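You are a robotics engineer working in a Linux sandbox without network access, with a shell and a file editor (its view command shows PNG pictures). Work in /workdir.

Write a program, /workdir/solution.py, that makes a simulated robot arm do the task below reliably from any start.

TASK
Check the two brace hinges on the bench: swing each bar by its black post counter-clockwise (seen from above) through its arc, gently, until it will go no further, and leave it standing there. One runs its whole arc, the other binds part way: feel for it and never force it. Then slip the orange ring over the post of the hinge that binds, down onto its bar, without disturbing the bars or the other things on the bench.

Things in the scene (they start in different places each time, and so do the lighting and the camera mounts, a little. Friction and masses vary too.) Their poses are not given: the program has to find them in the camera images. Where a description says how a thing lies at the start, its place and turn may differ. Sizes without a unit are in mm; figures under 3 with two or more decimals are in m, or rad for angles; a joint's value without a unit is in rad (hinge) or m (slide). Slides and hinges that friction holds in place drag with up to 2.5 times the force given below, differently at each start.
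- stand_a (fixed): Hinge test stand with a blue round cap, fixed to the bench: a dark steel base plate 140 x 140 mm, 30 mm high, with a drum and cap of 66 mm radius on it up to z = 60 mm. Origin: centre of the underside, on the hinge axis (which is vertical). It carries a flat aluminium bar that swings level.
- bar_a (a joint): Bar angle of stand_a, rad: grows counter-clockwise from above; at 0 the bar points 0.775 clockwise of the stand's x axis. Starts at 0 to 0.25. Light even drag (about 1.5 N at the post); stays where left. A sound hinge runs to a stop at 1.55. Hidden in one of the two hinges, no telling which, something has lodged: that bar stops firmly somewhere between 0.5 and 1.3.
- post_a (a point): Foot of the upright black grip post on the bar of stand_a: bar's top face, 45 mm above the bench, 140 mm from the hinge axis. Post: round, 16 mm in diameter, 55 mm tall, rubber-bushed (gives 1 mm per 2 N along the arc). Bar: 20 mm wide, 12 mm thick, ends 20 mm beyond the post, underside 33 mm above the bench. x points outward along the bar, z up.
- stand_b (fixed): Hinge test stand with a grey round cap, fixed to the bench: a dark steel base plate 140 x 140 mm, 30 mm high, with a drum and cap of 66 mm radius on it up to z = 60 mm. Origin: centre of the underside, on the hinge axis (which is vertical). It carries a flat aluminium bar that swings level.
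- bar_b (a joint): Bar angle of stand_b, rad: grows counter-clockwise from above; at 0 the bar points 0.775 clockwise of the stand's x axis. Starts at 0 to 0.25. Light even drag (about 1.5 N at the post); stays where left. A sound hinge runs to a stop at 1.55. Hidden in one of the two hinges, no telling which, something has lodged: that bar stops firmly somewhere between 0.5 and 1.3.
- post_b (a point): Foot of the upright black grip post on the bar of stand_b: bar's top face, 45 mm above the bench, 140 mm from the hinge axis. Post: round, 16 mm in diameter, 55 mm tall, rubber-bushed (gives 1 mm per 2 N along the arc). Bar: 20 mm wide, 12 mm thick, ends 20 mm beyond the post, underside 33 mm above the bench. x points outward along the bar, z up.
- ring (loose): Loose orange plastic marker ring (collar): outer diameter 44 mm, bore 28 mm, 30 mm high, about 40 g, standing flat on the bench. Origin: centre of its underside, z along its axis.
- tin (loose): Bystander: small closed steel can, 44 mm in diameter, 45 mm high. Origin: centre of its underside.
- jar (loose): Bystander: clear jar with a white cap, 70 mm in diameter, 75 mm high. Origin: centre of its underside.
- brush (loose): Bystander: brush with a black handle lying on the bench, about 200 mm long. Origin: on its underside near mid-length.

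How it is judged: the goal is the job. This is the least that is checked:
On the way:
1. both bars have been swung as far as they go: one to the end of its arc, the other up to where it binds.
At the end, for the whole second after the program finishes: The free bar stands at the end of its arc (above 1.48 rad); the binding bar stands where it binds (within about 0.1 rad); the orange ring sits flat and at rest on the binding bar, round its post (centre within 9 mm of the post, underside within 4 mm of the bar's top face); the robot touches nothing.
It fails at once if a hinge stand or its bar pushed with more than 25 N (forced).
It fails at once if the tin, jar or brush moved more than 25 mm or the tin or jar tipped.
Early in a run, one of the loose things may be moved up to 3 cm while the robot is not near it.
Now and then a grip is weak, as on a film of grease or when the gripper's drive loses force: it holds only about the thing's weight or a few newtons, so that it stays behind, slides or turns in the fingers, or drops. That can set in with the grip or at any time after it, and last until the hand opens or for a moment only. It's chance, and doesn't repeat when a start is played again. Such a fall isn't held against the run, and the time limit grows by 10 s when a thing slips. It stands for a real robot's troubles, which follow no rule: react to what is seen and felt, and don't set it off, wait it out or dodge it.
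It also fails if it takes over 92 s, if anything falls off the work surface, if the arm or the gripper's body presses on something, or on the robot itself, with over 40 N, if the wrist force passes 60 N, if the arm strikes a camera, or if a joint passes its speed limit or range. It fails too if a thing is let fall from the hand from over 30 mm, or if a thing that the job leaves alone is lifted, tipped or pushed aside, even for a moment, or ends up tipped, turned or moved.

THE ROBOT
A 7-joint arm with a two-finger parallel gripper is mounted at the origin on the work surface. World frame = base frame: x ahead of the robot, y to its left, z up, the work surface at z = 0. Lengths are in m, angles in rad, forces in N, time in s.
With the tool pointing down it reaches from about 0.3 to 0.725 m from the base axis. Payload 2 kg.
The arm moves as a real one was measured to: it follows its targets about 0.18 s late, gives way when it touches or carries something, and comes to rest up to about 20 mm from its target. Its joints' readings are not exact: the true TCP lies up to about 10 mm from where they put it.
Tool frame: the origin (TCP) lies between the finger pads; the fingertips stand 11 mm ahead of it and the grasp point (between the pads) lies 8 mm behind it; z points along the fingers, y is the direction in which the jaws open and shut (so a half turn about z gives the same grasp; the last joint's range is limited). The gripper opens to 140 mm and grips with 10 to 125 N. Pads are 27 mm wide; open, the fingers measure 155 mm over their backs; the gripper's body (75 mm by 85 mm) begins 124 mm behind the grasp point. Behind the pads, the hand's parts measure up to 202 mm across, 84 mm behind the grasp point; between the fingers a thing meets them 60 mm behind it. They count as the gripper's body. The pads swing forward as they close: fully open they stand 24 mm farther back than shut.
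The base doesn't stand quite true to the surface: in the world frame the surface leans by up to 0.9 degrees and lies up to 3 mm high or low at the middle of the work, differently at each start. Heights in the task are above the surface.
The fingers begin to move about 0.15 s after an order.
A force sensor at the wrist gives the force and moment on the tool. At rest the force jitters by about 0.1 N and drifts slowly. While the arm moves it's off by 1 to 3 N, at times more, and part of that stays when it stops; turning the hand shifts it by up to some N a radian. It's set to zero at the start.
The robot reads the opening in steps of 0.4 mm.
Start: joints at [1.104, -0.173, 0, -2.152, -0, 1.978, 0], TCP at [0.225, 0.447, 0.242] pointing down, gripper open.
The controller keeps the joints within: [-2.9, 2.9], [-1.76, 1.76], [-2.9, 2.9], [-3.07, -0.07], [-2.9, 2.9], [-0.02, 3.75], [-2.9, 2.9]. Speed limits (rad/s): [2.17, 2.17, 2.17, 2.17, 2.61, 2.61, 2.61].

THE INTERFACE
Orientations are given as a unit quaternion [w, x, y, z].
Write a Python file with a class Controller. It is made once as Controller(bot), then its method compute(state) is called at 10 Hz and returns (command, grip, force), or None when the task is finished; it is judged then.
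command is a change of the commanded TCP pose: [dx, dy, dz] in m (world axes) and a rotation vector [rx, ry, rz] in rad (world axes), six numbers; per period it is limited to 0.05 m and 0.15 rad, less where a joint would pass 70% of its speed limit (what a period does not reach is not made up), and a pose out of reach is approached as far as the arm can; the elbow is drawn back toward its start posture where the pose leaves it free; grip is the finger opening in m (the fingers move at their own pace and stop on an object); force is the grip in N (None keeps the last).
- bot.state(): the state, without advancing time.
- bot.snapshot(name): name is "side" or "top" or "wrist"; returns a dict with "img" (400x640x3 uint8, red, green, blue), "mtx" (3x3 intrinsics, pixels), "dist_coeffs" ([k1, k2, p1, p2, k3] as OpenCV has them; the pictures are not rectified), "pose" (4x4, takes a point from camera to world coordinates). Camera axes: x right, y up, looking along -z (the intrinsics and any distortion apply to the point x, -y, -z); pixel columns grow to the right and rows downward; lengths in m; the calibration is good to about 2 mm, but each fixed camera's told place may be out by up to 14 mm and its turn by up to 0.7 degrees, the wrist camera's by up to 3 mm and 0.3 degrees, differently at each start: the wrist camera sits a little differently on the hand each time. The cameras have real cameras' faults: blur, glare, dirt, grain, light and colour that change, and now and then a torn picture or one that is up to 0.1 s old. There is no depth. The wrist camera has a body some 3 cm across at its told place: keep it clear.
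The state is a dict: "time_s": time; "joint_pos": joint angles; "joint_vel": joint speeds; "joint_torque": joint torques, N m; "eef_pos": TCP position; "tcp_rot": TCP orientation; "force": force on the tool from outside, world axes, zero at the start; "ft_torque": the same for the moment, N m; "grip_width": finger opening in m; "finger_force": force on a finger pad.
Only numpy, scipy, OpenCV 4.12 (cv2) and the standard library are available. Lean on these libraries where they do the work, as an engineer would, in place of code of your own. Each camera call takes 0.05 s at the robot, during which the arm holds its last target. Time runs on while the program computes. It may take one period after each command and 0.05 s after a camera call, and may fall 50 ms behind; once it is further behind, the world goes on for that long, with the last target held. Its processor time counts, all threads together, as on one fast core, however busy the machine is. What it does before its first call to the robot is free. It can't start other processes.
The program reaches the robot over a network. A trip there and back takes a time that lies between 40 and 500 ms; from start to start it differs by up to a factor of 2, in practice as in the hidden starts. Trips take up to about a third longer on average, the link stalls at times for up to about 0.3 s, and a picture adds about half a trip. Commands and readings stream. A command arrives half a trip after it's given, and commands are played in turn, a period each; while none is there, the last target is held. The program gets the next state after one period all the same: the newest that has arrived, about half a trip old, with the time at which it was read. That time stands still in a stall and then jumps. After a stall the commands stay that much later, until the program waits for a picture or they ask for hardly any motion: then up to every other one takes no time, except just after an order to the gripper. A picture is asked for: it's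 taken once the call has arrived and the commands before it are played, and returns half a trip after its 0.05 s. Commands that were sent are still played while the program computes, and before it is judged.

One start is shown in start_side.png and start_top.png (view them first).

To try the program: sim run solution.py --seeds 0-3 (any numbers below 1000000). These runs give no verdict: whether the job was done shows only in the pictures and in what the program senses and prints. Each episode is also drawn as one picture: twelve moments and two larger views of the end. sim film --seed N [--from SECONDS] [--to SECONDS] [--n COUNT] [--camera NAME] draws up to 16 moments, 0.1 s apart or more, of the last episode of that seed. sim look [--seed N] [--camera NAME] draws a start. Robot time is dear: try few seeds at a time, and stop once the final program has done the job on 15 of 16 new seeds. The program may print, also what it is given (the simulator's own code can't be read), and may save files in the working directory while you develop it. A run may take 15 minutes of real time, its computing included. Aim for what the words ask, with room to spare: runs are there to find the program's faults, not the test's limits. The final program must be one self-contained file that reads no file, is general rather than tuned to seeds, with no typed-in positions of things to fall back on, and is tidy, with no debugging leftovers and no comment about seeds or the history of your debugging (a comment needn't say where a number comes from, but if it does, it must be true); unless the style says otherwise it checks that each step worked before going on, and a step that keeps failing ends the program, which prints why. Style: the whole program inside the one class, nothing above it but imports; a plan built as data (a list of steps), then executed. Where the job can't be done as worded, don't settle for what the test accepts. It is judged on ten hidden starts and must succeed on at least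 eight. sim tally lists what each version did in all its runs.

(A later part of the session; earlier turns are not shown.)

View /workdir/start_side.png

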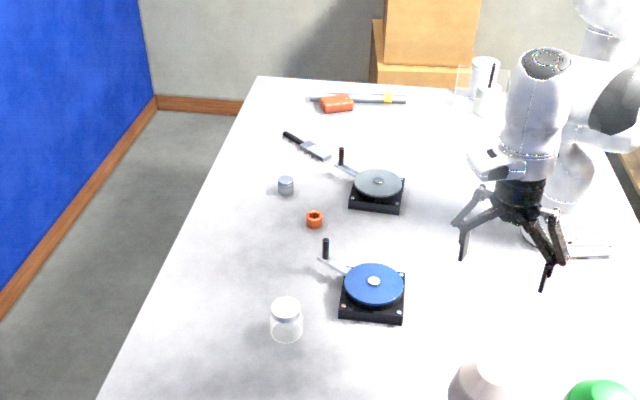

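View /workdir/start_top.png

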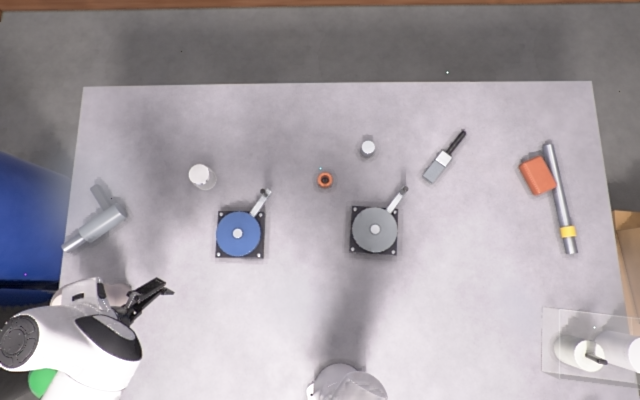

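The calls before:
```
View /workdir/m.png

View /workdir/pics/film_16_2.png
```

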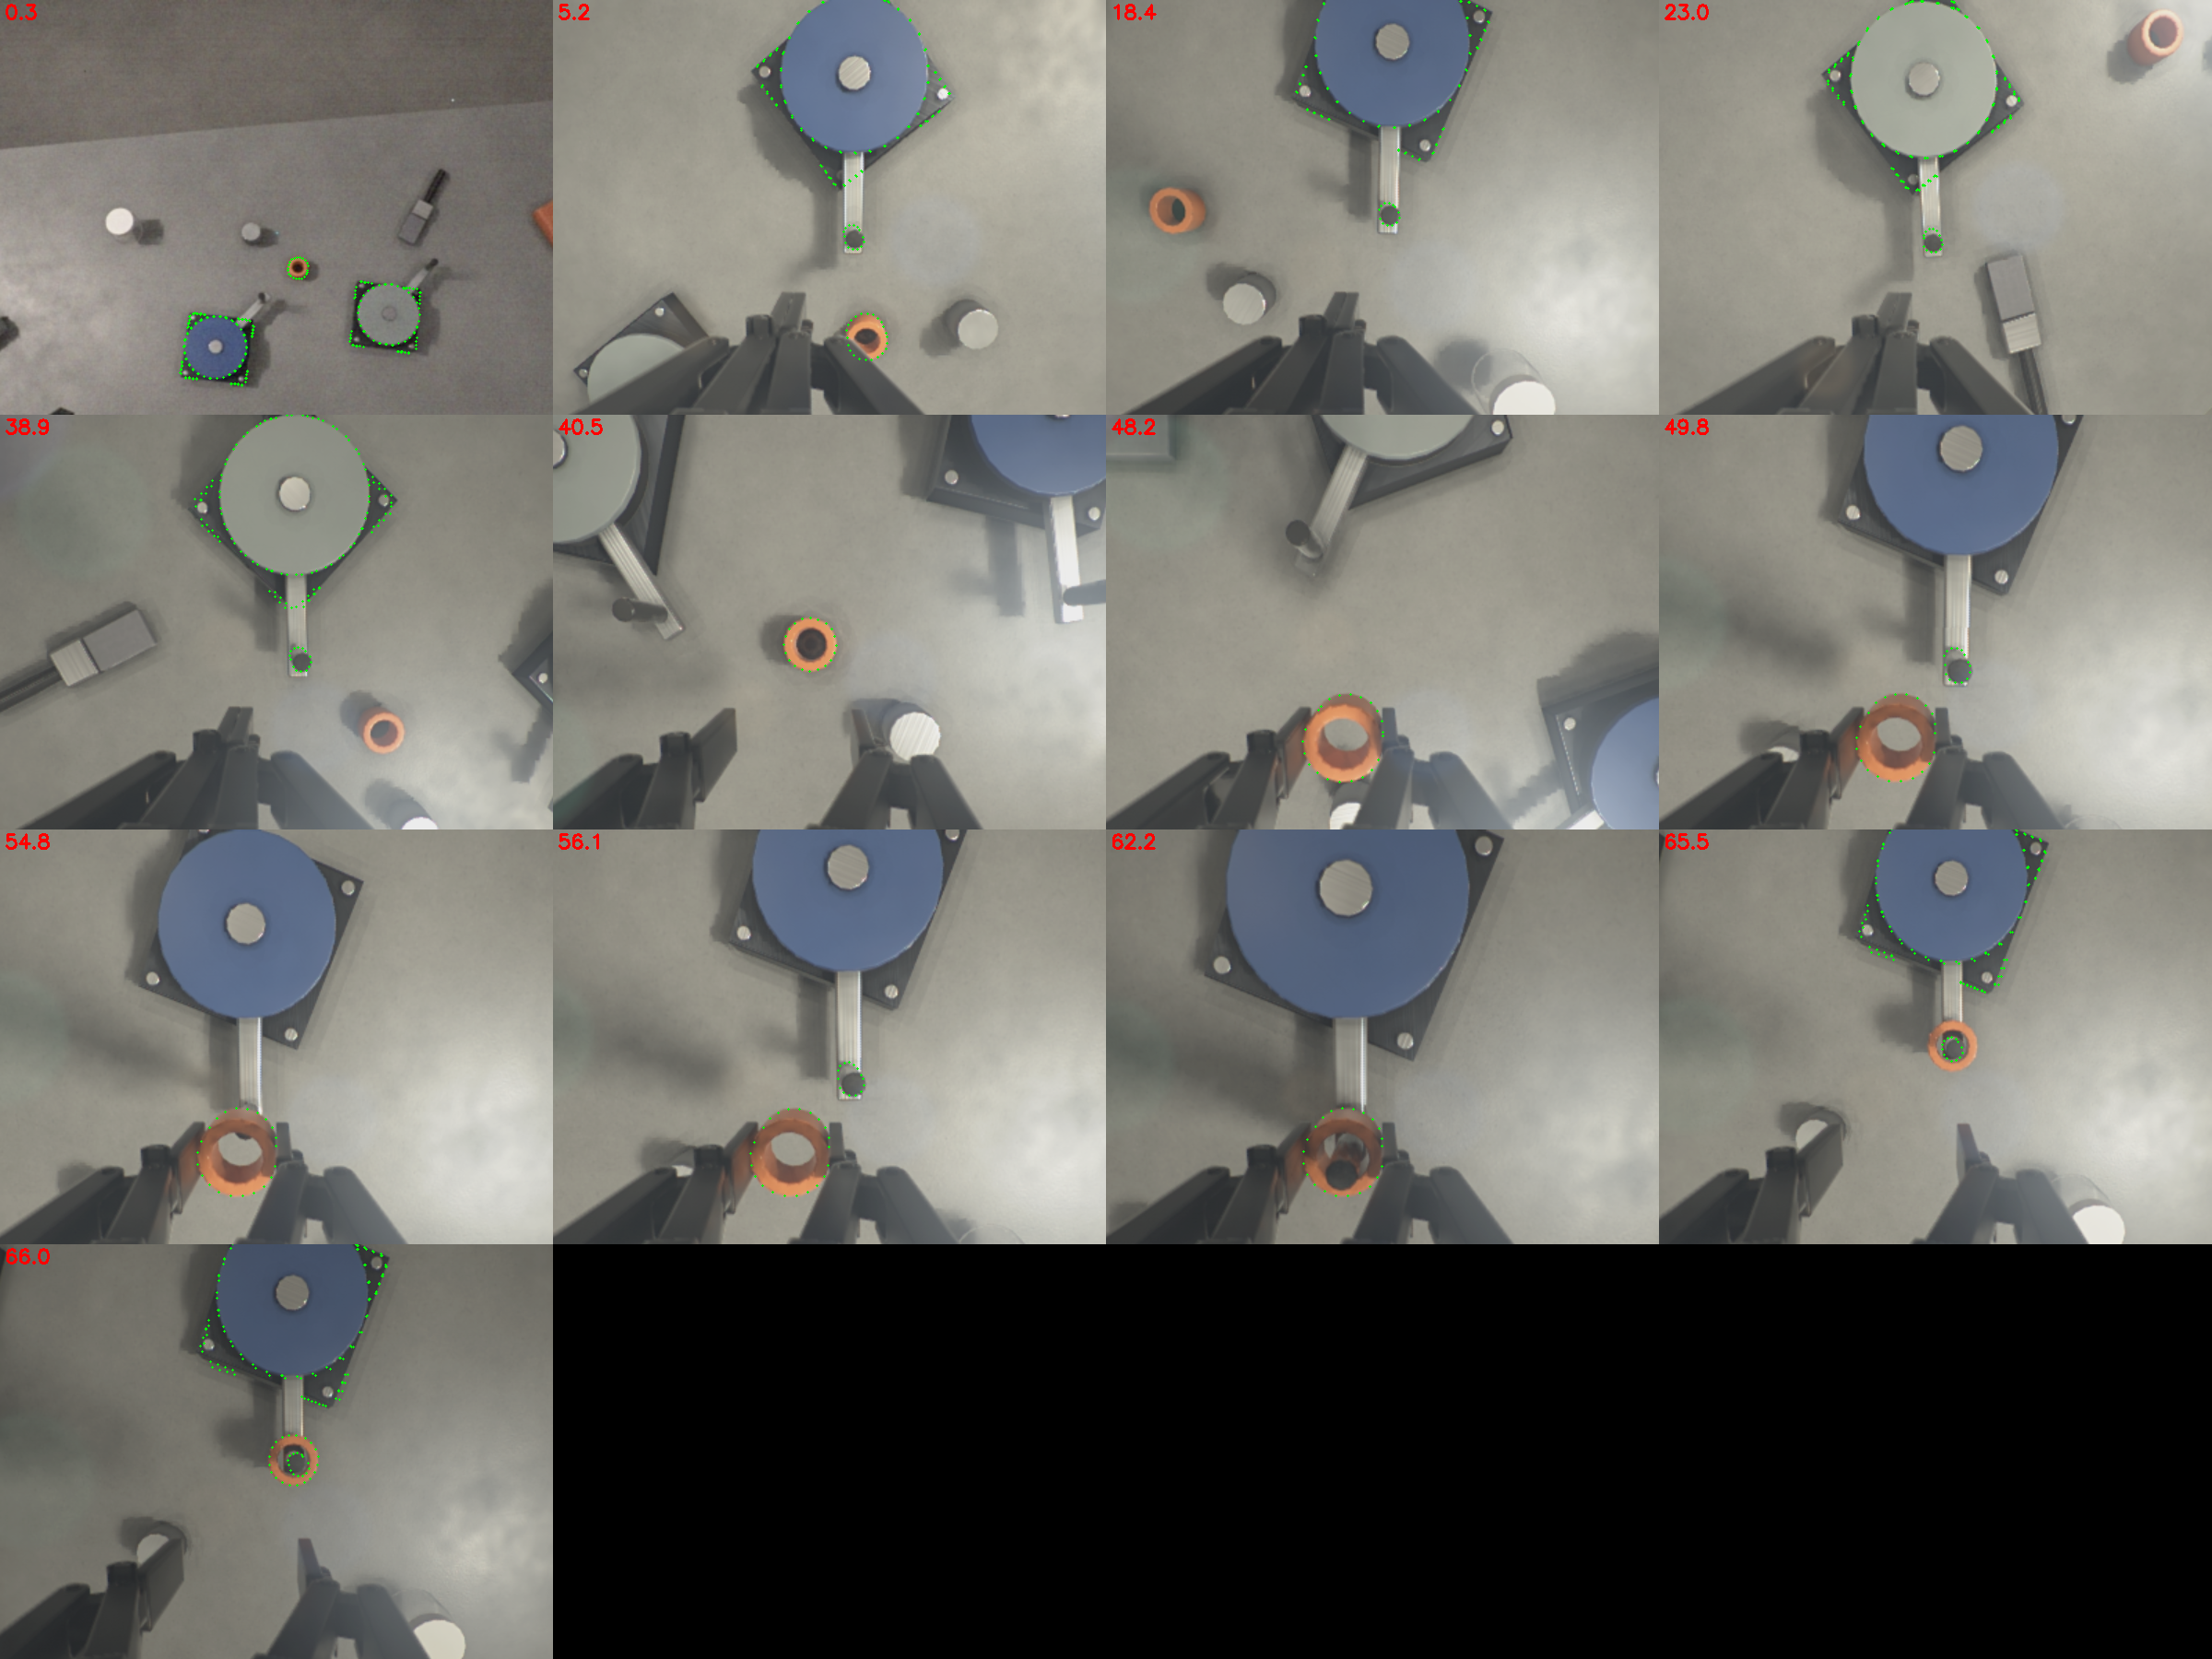

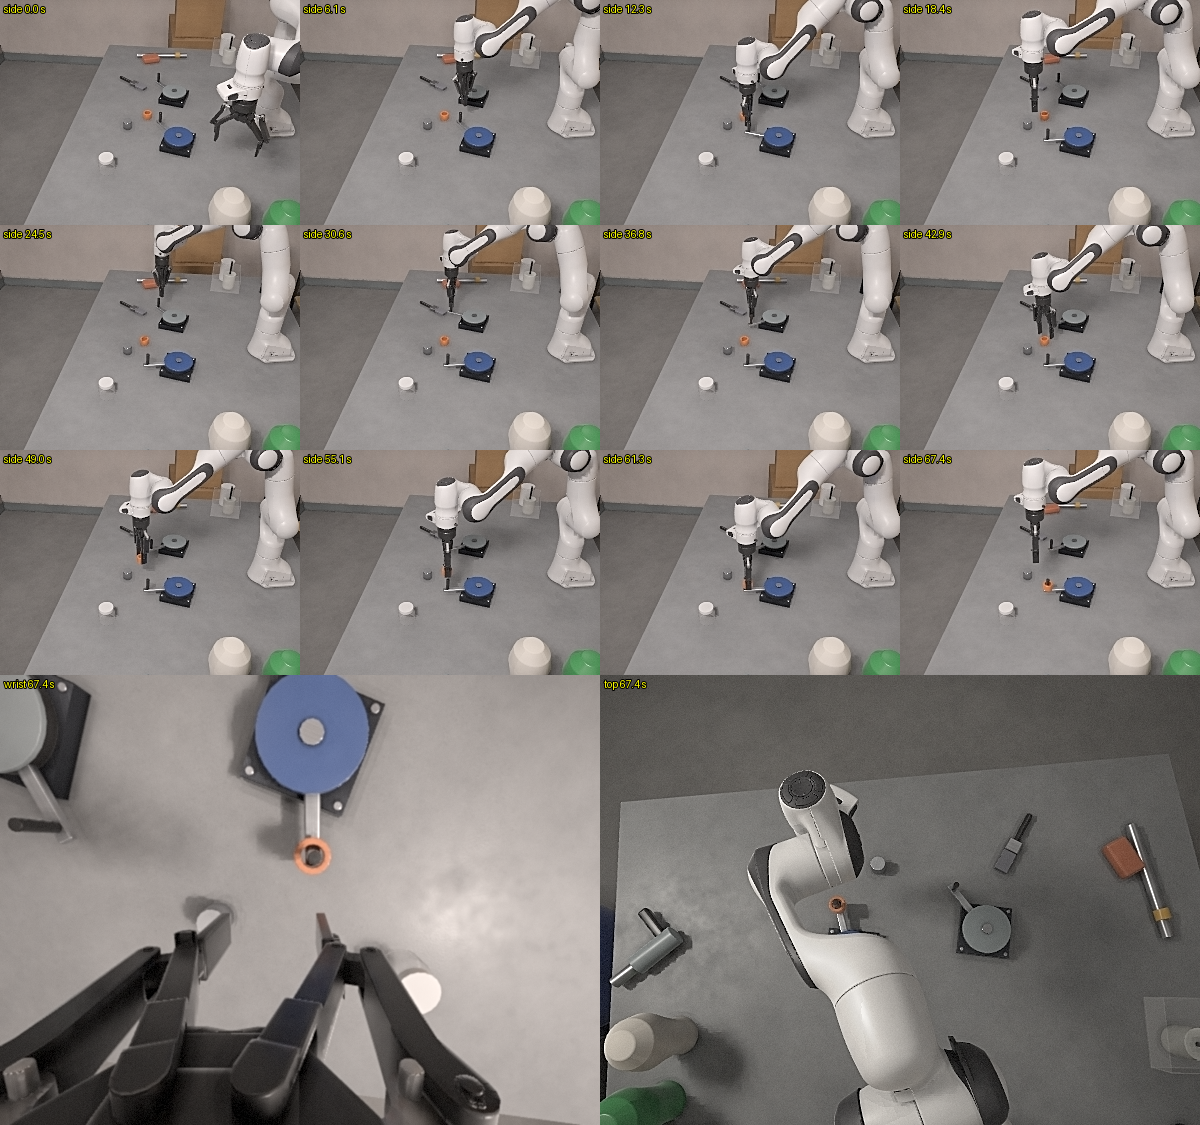

